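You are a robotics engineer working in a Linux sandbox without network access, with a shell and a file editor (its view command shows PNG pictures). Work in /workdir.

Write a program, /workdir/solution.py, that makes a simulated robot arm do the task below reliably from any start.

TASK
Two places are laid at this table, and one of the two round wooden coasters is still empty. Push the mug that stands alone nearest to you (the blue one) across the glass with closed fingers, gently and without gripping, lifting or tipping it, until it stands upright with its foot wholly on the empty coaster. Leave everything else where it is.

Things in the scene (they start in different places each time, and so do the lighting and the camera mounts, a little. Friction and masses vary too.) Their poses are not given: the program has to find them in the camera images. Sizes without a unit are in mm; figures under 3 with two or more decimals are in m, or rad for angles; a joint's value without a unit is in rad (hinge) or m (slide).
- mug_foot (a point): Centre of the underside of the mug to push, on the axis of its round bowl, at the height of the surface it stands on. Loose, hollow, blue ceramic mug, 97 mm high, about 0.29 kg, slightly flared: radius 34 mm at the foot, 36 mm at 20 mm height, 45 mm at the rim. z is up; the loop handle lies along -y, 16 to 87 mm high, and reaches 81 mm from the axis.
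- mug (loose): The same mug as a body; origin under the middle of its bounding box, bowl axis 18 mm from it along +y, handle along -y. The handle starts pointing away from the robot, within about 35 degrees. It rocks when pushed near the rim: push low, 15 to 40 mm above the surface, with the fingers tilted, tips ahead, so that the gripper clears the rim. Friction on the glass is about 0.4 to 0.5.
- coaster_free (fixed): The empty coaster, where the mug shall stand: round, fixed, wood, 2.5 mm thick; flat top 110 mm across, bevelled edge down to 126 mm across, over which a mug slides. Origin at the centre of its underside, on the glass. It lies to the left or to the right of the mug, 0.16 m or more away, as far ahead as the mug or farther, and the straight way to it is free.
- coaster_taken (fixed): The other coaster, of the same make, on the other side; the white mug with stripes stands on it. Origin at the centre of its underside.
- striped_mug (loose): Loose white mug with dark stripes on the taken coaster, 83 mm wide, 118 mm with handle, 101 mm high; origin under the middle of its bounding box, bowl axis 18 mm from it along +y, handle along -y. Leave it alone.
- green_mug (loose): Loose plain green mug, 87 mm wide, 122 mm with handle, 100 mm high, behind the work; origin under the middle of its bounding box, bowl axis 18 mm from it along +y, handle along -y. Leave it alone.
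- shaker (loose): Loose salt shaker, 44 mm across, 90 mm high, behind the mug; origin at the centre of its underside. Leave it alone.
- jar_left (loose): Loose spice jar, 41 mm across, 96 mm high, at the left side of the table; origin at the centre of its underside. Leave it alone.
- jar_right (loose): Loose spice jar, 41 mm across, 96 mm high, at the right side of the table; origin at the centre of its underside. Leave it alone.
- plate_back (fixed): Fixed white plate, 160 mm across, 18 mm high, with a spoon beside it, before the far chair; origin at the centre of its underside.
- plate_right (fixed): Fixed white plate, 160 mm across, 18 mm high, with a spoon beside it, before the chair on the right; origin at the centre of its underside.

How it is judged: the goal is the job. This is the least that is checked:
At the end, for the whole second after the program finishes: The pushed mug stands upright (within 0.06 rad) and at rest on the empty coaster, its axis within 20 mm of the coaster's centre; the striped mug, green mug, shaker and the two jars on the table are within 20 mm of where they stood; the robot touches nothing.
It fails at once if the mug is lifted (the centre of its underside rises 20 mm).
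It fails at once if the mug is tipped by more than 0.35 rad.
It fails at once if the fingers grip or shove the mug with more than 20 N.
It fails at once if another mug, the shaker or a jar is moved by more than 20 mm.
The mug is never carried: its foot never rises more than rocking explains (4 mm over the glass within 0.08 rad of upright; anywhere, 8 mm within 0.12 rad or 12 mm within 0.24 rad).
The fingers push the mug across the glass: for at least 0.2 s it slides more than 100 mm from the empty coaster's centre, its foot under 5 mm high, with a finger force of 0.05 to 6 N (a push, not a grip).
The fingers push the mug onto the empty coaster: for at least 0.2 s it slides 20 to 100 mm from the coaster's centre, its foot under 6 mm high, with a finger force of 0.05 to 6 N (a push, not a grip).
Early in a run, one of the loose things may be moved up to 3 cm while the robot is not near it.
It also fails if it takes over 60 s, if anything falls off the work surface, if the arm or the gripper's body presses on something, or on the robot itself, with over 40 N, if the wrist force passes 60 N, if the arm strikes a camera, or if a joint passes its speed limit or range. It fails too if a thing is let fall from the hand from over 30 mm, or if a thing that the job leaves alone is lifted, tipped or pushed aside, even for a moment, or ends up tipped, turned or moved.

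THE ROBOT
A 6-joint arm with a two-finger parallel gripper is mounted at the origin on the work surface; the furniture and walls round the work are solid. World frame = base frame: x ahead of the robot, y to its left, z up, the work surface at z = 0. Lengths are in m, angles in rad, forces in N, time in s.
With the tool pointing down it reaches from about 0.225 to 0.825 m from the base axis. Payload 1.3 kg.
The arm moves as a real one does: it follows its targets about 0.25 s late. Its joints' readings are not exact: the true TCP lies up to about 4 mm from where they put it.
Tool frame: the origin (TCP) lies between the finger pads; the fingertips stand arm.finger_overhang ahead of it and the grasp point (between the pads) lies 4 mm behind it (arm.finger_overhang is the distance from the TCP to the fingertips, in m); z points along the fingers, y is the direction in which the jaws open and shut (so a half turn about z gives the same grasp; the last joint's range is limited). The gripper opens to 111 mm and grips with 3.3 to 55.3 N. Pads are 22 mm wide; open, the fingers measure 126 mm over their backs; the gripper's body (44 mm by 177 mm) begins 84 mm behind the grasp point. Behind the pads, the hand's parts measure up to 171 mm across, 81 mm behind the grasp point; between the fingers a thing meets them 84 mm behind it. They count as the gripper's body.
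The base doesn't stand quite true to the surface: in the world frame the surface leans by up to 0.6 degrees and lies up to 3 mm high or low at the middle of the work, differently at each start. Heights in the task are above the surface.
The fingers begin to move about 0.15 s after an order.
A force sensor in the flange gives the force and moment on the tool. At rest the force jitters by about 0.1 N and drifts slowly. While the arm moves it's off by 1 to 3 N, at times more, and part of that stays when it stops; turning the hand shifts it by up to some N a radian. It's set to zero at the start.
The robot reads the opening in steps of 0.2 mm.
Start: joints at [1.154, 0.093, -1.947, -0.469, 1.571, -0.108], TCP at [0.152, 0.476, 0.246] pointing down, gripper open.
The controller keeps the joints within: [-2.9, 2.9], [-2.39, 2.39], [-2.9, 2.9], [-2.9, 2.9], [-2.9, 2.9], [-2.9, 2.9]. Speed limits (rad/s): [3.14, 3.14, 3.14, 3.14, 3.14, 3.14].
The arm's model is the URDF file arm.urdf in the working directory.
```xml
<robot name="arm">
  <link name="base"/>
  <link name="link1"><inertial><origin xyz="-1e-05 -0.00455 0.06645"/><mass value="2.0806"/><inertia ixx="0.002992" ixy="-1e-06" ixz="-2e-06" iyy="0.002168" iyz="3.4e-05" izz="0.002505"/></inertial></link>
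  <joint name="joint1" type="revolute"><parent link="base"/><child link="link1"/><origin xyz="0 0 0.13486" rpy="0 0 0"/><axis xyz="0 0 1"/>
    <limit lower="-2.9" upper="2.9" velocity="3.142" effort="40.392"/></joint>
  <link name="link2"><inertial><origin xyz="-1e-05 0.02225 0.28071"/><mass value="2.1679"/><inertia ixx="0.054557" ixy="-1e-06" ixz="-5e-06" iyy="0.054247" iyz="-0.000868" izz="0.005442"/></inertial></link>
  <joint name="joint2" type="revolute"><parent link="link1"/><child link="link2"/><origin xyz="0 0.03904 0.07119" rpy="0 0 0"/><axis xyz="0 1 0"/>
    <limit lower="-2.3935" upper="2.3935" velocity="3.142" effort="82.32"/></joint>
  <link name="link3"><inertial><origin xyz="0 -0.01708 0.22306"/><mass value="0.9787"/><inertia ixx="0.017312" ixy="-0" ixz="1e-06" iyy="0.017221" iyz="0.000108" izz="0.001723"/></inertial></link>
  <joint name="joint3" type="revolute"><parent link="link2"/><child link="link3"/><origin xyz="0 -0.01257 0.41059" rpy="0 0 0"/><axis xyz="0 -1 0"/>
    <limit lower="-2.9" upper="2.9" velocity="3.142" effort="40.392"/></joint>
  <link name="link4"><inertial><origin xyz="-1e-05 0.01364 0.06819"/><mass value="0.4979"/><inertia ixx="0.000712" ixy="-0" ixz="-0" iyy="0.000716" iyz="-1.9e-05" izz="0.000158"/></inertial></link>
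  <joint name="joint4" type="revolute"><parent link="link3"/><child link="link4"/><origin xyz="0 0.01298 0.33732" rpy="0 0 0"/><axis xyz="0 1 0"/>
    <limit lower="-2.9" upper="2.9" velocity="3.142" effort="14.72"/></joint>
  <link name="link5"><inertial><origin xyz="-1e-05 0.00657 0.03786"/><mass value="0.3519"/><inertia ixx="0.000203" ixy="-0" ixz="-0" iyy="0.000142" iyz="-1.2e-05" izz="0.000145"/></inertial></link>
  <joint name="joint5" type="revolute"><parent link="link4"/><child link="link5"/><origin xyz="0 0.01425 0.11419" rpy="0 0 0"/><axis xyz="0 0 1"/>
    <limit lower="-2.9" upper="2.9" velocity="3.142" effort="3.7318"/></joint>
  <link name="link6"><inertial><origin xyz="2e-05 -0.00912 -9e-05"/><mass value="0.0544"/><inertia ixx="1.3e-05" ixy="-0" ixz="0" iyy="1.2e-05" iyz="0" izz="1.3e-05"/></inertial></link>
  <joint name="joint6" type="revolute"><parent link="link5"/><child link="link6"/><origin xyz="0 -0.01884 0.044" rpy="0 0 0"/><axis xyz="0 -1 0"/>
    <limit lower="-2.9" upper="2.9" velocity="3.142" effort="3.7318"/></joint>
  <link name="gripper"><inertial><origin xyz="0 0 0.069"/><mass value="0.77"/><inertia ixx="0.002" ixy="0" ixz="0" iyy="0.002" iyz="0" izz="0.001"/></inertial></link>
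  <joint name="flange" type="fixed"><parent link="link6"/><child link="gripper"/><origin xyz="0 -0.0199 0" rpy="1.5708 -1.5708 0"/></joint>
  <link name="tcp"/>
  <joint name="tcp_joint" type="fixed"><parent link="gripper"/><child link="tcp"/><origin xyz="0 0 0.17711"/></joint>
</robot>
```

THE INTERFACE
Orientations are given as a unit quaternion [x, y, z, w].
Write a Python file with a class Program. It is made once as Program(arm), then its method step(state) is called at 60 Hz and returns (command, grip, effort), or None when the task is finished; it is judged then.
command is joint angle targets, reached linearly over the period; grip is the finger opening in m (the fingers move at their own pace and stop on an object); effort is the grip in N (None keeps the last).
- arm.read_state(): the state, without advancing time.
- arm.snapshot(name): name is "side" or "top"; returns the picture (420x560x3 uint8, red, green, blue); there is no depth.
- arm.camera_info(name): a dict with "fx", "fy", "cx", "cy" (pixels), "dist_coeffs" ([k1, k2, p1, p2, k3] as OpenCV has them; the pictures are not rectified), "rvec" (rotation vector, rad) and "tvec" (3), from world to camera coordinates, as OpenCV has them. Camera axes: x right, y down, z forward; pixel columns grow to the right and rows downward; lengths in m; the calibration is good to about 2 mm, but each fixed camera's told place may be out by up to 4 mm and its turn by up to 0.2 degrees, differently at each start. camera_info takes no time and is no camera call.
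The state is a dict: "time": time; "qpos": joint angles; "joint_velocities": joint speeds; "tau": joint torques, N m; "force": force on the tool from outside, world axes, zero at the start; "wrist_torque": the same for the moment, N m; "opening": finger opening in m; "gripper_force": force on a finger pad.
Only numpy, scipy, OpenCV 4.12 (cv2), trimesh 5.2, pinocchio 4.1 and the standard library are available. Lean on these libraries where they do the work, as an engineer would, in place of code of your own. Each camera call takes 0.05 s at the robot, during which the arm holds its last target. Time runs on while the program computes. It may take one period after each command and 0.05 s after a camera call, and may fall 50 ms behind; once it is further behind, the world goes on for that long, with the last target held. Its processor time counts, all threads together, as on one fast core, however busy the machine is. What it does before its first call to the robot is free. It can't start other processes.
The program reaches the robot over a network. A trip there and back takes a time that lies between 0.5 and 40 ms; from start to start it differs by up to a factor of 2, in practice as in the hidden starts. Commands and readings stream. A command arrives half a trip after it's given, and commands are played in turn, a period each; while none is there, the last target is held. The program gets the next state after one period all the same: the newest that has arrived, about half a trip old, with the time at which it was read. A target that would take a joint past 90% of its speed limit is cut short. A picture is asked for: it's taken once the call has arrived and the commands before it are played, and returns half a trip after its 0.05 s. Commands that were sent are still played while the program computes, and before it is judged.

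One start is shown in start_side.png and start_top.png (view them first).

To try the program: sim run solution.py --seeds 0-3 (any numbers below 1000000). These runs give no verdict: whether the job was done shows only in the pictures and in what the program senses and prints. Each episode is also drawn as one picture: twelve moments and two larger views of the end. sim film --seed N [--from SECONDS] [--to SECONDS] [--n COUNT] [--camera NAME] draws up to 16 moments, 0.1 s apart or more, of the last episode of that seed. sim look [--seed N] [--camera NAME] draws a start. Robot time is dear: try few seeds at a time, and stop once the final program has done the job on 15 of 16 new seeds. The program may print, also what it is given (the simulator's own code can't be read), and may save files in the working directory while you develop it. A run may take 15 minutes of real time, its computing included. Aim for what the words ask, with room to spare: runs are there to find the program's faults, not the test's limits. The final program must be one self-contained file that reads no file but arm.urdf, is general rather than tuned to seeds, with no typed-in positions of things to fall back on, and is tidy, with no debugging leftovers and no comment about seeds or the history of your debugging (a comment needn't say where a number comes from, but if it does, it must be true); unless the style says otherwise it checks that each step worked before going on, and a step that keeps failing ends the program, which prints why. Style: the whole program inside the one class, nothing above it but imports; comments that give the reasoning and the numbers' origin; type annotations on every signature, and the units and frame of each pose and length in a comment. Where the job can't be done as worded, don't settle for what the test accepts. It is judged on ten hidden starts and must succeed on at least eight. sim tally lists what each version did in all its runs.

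View /workdir/start_side.png

View /workdir/start_top.png

```bash
cd /workdir; ls -la; sim --help; sim run --help; sim look --help; nproc; python3 -V
```

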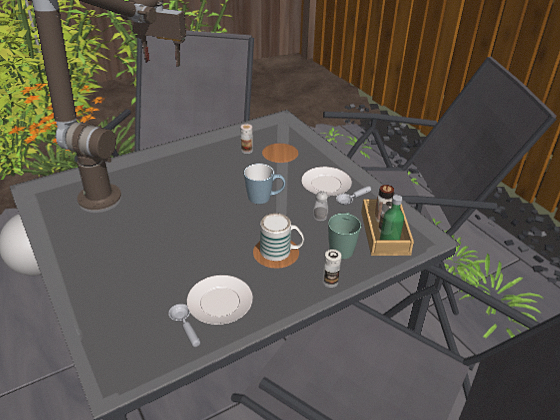

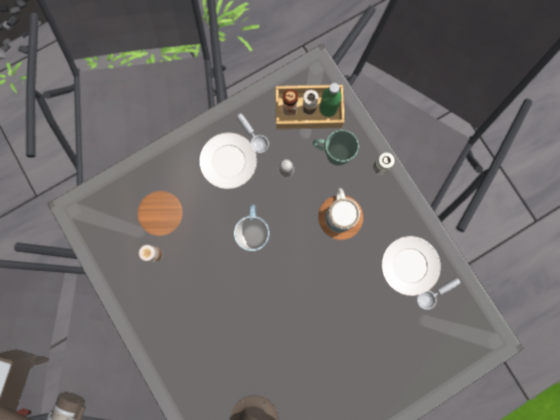

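```text
total 664
drwxr-xr-x  3 agent agent   4096 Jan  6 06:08 .
drwxr-xr-x 23 root  root    4096 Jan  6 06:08 ..
-rw-r--r--  1 agent agent   3042 Jan  1  1970 arm.urdf
drwxr-xr-x  2 agent agent   4096 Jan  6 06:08 pics
-rw-r--r--  1 agent agent 409667 Jan  1  1970 start_side.png
-rw-r--r--  1 agent agent 248102 Jan  1  1970 start_top.png
usage: sim [-h] {run,look,film,tally} ...

positional arguments:
  {run,look,film,tally}

options:
  -h, --help            show this help message and exit
usage: sim run [-h] [--seeds SEEDS] [--film] program

positional arguments:
  program

options:
  -h, --help     show this help message and exit
  --seeds SEEDS
  --film
usage: sim look [-h] [--seed SEED] [--camera CAMERA]

options:
  -h, --help       show this help message and exit
  --seed SEED
  --camera CAMERA
4
Python 3.13.15
```

```bash
cd /workdir; for s in 1 2 3 4 5 6; do sim look --seed $s; done; ls pics; sim tally
```

```text
picture: /workdir/pics/look_1.png
picture: /workdir/pics/look_2.png
picture: /workdir/pics/look_3.png
picture: /workdir/pics/look_4.png
picture: /workdir/pics/look_5.png
picture: /workdir/pics/look_6.png
look_1.png
look_2.png
look_3.png
look_4.png
look_5.png
look_6.png
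no runs yet
```

```bash
cd /workdir; python3 -c "
import cv2,numpy as np
ims=[cv2.imread(f'pics/look_{i}.png') for i in range(1,7)]
print(ims[0].shape)
cv2.imwrite('/tmp/a.png',np.vstack([np.hstack(ims[i:i+2]) for i in (0,2,4)]))"
```

View /tmp/a.png

```text
(420, 560, 3)
```

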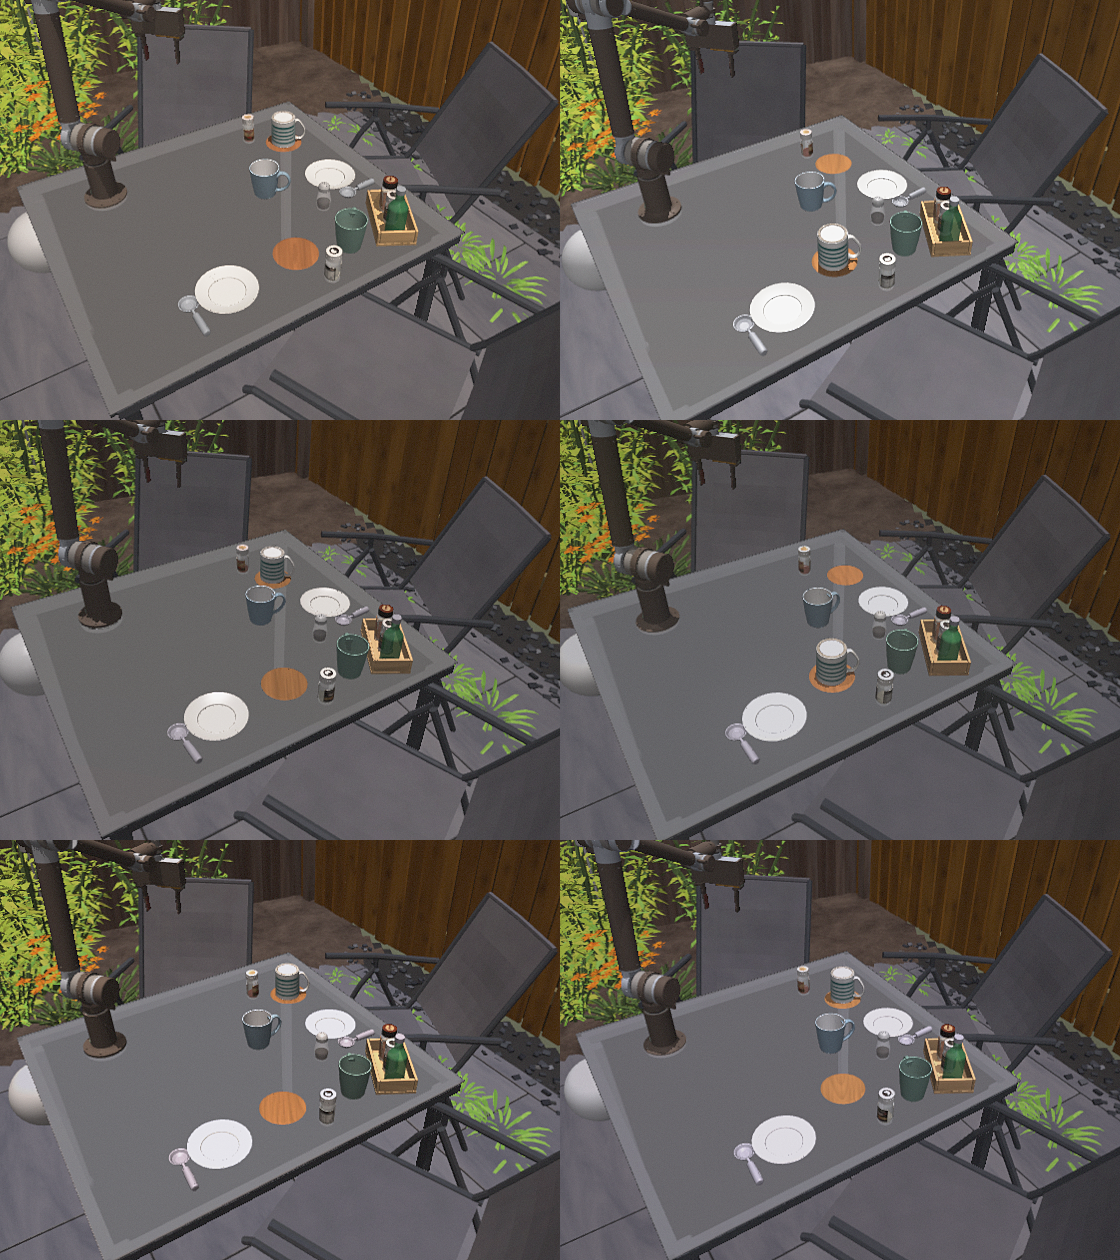

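```bash
cd /workdir; mkdir -p data; cat > probe.py <<'E'
import numpy as np, pickle, time, os
class Program:
    def __init__(self, arm):
        self.arm=arm
        d={n:(arm.snapshot(n),arm.camera_info(n)) for n in ('side','top')}
        s=arm.read_state()
        print([a for a in dir(arm) if not a.startswith('_')], arm.finger_overhang)
        print(s); print(d['side'][1]); print(d['top'][1])
        k=len(os.listdir('data'))
        pickle.dump(d,open(f'data/s{k}_{os.getpid()}_{int(time.time()*1000)%100000}.pkl','wb'))
    def step(self,s): return None
E
sim run probe.py --seeds 0-7; ls data; sim tally
```

```text
seed 0: ran (1.4 s)
  peaks (forces smoothed over 0.04 s; joint_speed as a share of its limit): {'wrist_N': 0.03, 'joint_speed': 0.0}
  printed:
    ['Unreachable', 'camera_info', 'finger_overhang', 'read_state', 'snapshot'] 0.008
    {'time': 0.1, 'qpos': array([ 1.15456706,  0.09279408, -1.95405897, -0.45968428,  1.57244202,
           -0.10759846]), 'joint_velocities': array([ 0.00162605,  0.00307667,  0.00166285,  0.00359458, -0.0010772 ,
           -0.00031203]), 'tau': array([-1.62661474e-02, -1.65120375e+01,  7.93171766e+00, -1.59484035e+00,
            2.56503397e-02, -3.76596965e-03]), 'force': array([ 0.1054425 , -0.22808938,  0.105947  ]), 'wrist_torque': array([ 0.00362014, -0.01805821,  0.0072628 ]), 'gripper_force': 0.0, 'opening': 0.111024}
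    {'fx': 537.7230036907674, 'fy': 537.7230036907674, 'cx': 281.64554510945834, 'cy': 203.1250749227357, 'dist_coeffs': array([-0.00830058,  0.        ,  0.        ,  0.        ,  0.        ]), 'rvec': array([ 2.22101292, -0.07328107,  0.01127131]), 'tvec': array([-0.54730271,  0.0058138 ,  1.65038515])}
    {'fx': 492.5784743567642, 'fy': 492.5784743567642, 'cx': 279.6815486869552, 'cy': 206.04890278447584, 'dist_coeffs': array([-0.0301246,  0.       ,  0.       ,  0.       ,  0.       ]), 'rvec': array([ 2.14749001, -2.13932861,  0.15399838]), 'tvec': array([-0.06707297,  0.56191327,  1.27194782])}
seed 1: ran (1.4 s)
  peaks (forces smoothed over 0.04 s; joint_speed as a share of its limit): {'wrist_N': 1.96, 'joint_speed': 0.02}
  printed:
    ['Unreachable', 'camera_info', 'finger_overhang', 'read_state', 'snapshot'] 0.008
    {'time': 0.1, 'qpos': array([ 1.15855301,  0.10521002, -1.95542511, -0.45747671,  1.57648555,
           -0.10759221]), 'joint_velocities': array([-1.46520602e-03, -5.47575484e-03,  7.95874572e-03, -9.74518206e-03,
           -2.98056522e-03,  4.62783649e-05]), 'tau': array([-6.79750281e-02, -1.06071148e+01,  8.04091322e+00, -1.83445357e+00,
           -3.91890144e-02,  5.62822084e-03]), 'force': array([-0.00687542, -0.21392874, -2.2977232 ]), 'wrist_torque': array([-0.03869009,  0.02897944,  0.01012346]), 'gripper_force': 0.0, 'opening': 0.111024}
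    {'fx': 537.7230036907674, 'fy': 537.7230036907674, 'cx': 281.64554510945834, 'cy': 203.1250749227357, 'dist_coeffs': array([-0.00830058,  0.        ,  0.        ,  0.        ,  0.        ]), 'rvec': array([ 2.25365938e+00, -5.16076175e-02,  1.33802089e-03]), 'tvec': array([-0.54828583, -0.02472588,  1.66575798])}
    {'fx': 492.5784743567642, 'fy': 492.5784743567642, 'cx': 279.6815486869552, 'cy': 206.04890278447584, 'dist_coeffs': array([-0.0301246,  0.       ,  0.       ,  0.       ,  0.       ]), 'rvec': array([ 2.14557026, -2.18638035,  0.13187201]), 'tvec': array([-0.07434417,  0.53397661,  1.28299115])}
seed 2: ran (1.4 s)
  peaks (forces smoothed over 0.04 s; joint_speed as a share of its limit): {'wrist_N': 0.03, 'joint_speed': 0.0}
  printed:
    ['Unreachable', 'camera_info', 'finger_overhang', 'read_state', 'snapshot'] 0.008
    {'time': 0.1, 'qpos': array([ 1.15378519,  0.0927924 , -1.94745373, -0.45941223,  1.57184438,
           -0.10760062]), 'joint_velocities': array([-3.75991522e-05, -1.28775101e-03,  3.82580846e-03,  1.44906026e-03,
           -2.65619972e-03,  2.46009927e-03]), 'tau': array([  0.02140405, -16.59003947,  11.9789572 ,  -1.63006528,
            -0.04002494,  -0.01875879]), 'force': array([-0.05671581, -0.27797811, -0.49336096]), 'wrist_torque': array([ 0.0001965 ,  0.01665778, -0.00358694]), 'gripper_force': 0.0, 'opening': 0.111024}
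    {'fx': 537.7230036907674, 'fy': 537.7230036907674, 'cx': 281.64554510945834, 'cy': 203.1250749227357, 'dist_coeffs': array([-0.00830058,  0.        ,  0.        ,  0.        ,  0.        ]), 'rvec': array([ 2.21326107, -0.06197878,  0.01386145]), 'tvec': array([-0.5636051 ,  0.02361954,  1.66051236])}
    {'fx': 492.5784743567642, 'fy': 492.5784743567642, 'cx': 279.6815486869552, 'cy': 206.04890278447584, 'dist_coeffs': array([-0.0301246,  0.       ,  0.       ,  0.       ,  0.       ]), 'rvec': array([ 2.10938715, -2.1732565 ,  0.14207268]), 'tvec': array([-0.06145649,  0.54753844,  1.29622171])}
seed 3: ran (1.4 s)
  peaks (forces smoothed over 0.04 s; joint_speed as a share of its limit): {'wrist_N': 1.93, 'joint_speed': 0.02}
  printed:
    ['Unreachable', 'camera_info', 'finger_overhang', 'read_state', 'snapshot'] 0.008
    {'time': 0.1, 'qpos': array([ 1.15003548,  0.10521044, -1.95537539, -0.45765008,  1.56575133,
           -0.10760037]), 'joint_velocities': array([ 0.0007284 , -0.00123736,  0.00404751, -0.00999123,  0.00136943,
            0.00197567]), 'tau': array([ 9.69797545e-02, -1.06628988e+01,  7.96652607e+00, -1.80943419e+00,
           -1.32369852e-02, -5.25657760e-04]), 'force': array([-0.43647365, -1.34473265, -3.40510118]), 'wrist_torque': array([-0.06212788,  0.03713683,  0.00274785]), 'gripper_force': 0.0, 'opening': 0.111024}
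    {'fx': 537.7230036907674, 'fy': 537.7230036907674, 'cx': 281.64554510945834, 'cy': 203.1250749227357, 'dist_coeffs': array([-0.00830058,  0.        ,  0.        ,  0.        ,  0.        ]), 'rvec': array([ 2.23124616, -0.02449894,  0.05617609]), 'tvec': array([-0.56131062, -0.02922049,  1.65086996])}
    {'fx': 492.5784743567642, 'fy': 492.5784743567642, 'cx': 279.6815486869552, 'cy': 206.04890278447584, 'dist_coeffs': array([-0.0301246,  0.       ,  0.       ,  0.       ,  0.       ]), 'rvec': array([ 2.13149304, -2.15941224,  0.14205919]), 'tvec': array([-0.06916745,  0.5442774 ,  1.2897885 ])}
seed 4: ran (1.4 s)
  peaks (forces smoothed over 0.04 s; joint_speed as a share of its limit): {'wrist_N': 1.97, 'joint_speed': 0.02}
  printed:
    ['Unreachable', 'camera_info', 'finger_overhang', 'read_state', 'snapshot'] 0.008
    {'time': 0.1, 'qpos': array([ 1.15775771,  0.10518734, -1.95545675, -0.45745345,  1.57563549,
           -0.10759782]), 'joint_velocities': array([-0.00111116, -0.00127371,  0.00330169, -0.01246659,  0.00122909,
           -0.00080131]), 'tau': array([-8.69005800e-02, -1.06052761e+01,  8.04828856e+00, -1.82043303e+00,
            3.04454124e-02,  4.79898753e-03]), 'force': array([ 0.68885421, -0.10460399, -2.47588831]), 'wrist_torque': array([-0.05007788, -0.005144  ,  0.02298911]), 'gripper_force': 0.0, 'opening': 0.111024}
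    {'fx': 537.7230036907674, 'fy': 537.7230036907674, 'cx': 281.64554510945834, 'cy': 203.1250749227357, 'dist_coeffs': array([-0.00830058,  0.        ,  0.        ,  0.        ,  0.        ]), 'rvec': array([ 2.24081859, -0.0347397 ,  0.03370488]), 'tvec': array([-0.5634705 , -0.00964432,  1.6573419 ])}
    {'fx': 492.5784743567642, 'fy': 492.5784743567642, 'cx': 279.6815486869552, 'cy': 206.04890278447584, 'dist_coeffs': array([-0.0301246,  0.       ,  0.       ,  0.       ,  0.       ]), 'rvec': array([ 2.11757839, -2.1839987 ,  0.16369411]), 'tvec': array([-0.06970092,  0.57049517,  1.26716329])}
seed 5: ran (1.4 s)
  peaks (forces smoothed over 0.04 s; joint_speed as a share of its limit): {'wrist_N': 0.04, 'joint_speed': 0.0}
  printed:
    ['Unreachable', 'camera_info', 'finger_overhang', 'read_state', 'snapshot'] 0.008
    {'time': 0.1, 'qpos': array([ 1.15487618,  0.09279434, -1.95405912, -0.45968749,  1.573631  ,
           -0.10760146]), 'joint_velocities': array([-0.0020083 ,  0.00063697, -0.00150771, -0.00303276,  0.00124564,
            0.00229401]), 'tau': array([-1.63001331e-02, -1.65563941e+01,  7.88727539e+00, -1.60505382e+00,
            2.92853526e-02,  6.69860124e-03]), 'force': array([-0.02644554, -0.14240336, -0.15614195]), 'wrist_torque': array([-0.00773077,  0.01260981,  0.00166275]), 'gripper_force': 0.0, 'opening': 0.111024}
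    {'fx': 537.7230036907674, 'fy': 537.7230036907674, 'cx': 281.64554510945834, 'cy': 203.1250749227357, 'dist_coeffs': array([-0.00830058,  0.        ,  0.        ,  0.        ,  0.        ]), 'rvec': array([ 2.21316314e+00, -4.40781258e-02, -1.09482479e-03]), 'tvec': array([-0.54484992,  0.00709478,  1.66673409])}
    {'fx': 492.5784743567642, 'fy': 492.5784743567642, 'cx': 279.6815486869552, 'cy': 206.04890278447584, 'dist_coeffs': array([-0.0301246,  0.       ,  0.       ,  0.       ,  0.       ]), 'rvec': array([ 2.11817031, -2.15868802,  0.15859259]), 'tvec': array([-0.07010339,  0.55381287,  1.29159904])}
seed 6: ran (1.4 s)
  peaks (forces smoothed over 0.04 s; joint_speed as a share of its limit): {'wrist_N': 0.03, 'joint_speed': 0.0}
  printed:
    ['Unreachable', 'camera_info', 'finger_overhang', 'read_state', 'snapshot'] 0.008
    {'time': 0.1, 'qpos': array([ 1.15864389,  0.09279403, -1.95406591, -0.45967801,  1.57541392,
           -0.10759845]), 'joint_velocities': array([-5.06806426e-04,  8.65185752e-04, -1.48064140e-03,  3.60404315e-03,
           -1.12504336e-03,  5.20827603e-05]), 'tau': array([-8.24203427e-02, -1.64469292e+01,  7.95924869e+00, -1.57211544e+00,
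           -1.56537850e-03,  1.60016993e-02]), 'force': array([-0.11317722, -0.2324815 ,  0.16423912]), 'wrist_torque': array([ 0.00043475,  0.00542638, -0.00888825]), 'gripper_force': 0.0, 'opening': 0.111024}
    {'fx': 537.7230036907674, 'fy': 537.7230036907674, 'cx': 281.64554510945834, 'cy': 203.1250749227357, 'dist_coeffs': array([-0.00830058,  0.        ,  0.        ,  0.        ,  0.        ]), 'rvec': array([ 2.22902539, -0.04973555,  0.02054029]), 'tvec': array([-0.55538288,  0.00269557,  1.67022846])}
    {'fx': 492.5784743567642, 'fy': 492.5784743567642, 'cx': 279.6815486869552, 'cy': 206.04890278447584, 'dist_coeffs': array([-0.0301246,  0.       ,  0.       ,  0.       ,  0.       ]), 'rvec': array([ 2.17459166, -2.12595456,  0.13560848]), 'tvec': array([-0.09880799,  0.53992036,  1.3055105 ])}
seed 7: ran (1.4 s)
  peaks (forces smoothed over 0.04 s; joint_speed as a share of its limit): {'wrist_N': 0.52, 'joint_speed': 0.01}
  printed:
    ['Unreachable', 'camera_info', 'finger_overhang', 'read_state', 'snapshot'] 0.008
    {'time': 0.1, 'qpos': array([ 1.15319772,  0.10464214, -1.94842053, -0.45838741,  1.5724991 ,
           -0.1076012 ]), 'joint_velocities': array([-3.75321918e-03,  3.20091025e-05, -7.77003470e-03,  1.40494684e-02,
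           -6.47604490e-03,  2.83855395e-03]), 'tau': array([ 6.03942226e-02, -1.07647708e+01,  1.15233566e+01, -1.85356254e+00,
            9.66754136e-03,  2.65726963e-02]), 'force': array([ 0.72060404, -0.15758448, -0.89494491]), 'wrist_torque': array([-0.01306758,  0.01215056, -0.00760054]), 'gripper_force': 0.0, 'opening': 0.111024}
    {'fx': 537.7230036907674, 'fy': 537.7230036907674, 'cx': 281.64554510945834, 'cy': 203.1250749227357, 'dist_coeffs': array([-0.00830058,  0.        ,  0.        ,  0.        ,  0.        ]), 'rvec': array([ 2.20619928, -0.02012359,  0.04013492]), 'tvec': array([-0.54805137, -0.0170755 ,  1.66062344])}
    {'fx': 492.5784743567642, 'fy': 492.5784743567642, 'cx': 279.6815486869552, 'cy': 206.04890278447584, 'dist_coeffs': array([-0.0301246,  0.       ,  0.       ,  0.       ,  0.       ]), 'rvec': array([ 2.14427912, -2.17777167,  0.16352705]), 'tvec': array([-0.09154339,  0.54172185,  1.26947434])}
8 run
s0_1004_94976.pkl
s1_1001_95513.pkl
s2_1002_95563.pkl
s3_998_98116.pkl
s4_1034_2579.pkl
s5_1037_3978.pkl
s6_1040_4110.pkl
s7_1048_7619.pkl
version 1, probe.py: 8 runs, on seeds 0-7; peak wrist force 2 N, highest fall 0 mm, largest shift of a thing to be left alone 0 mm
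The program as it stands hasn't run.
```

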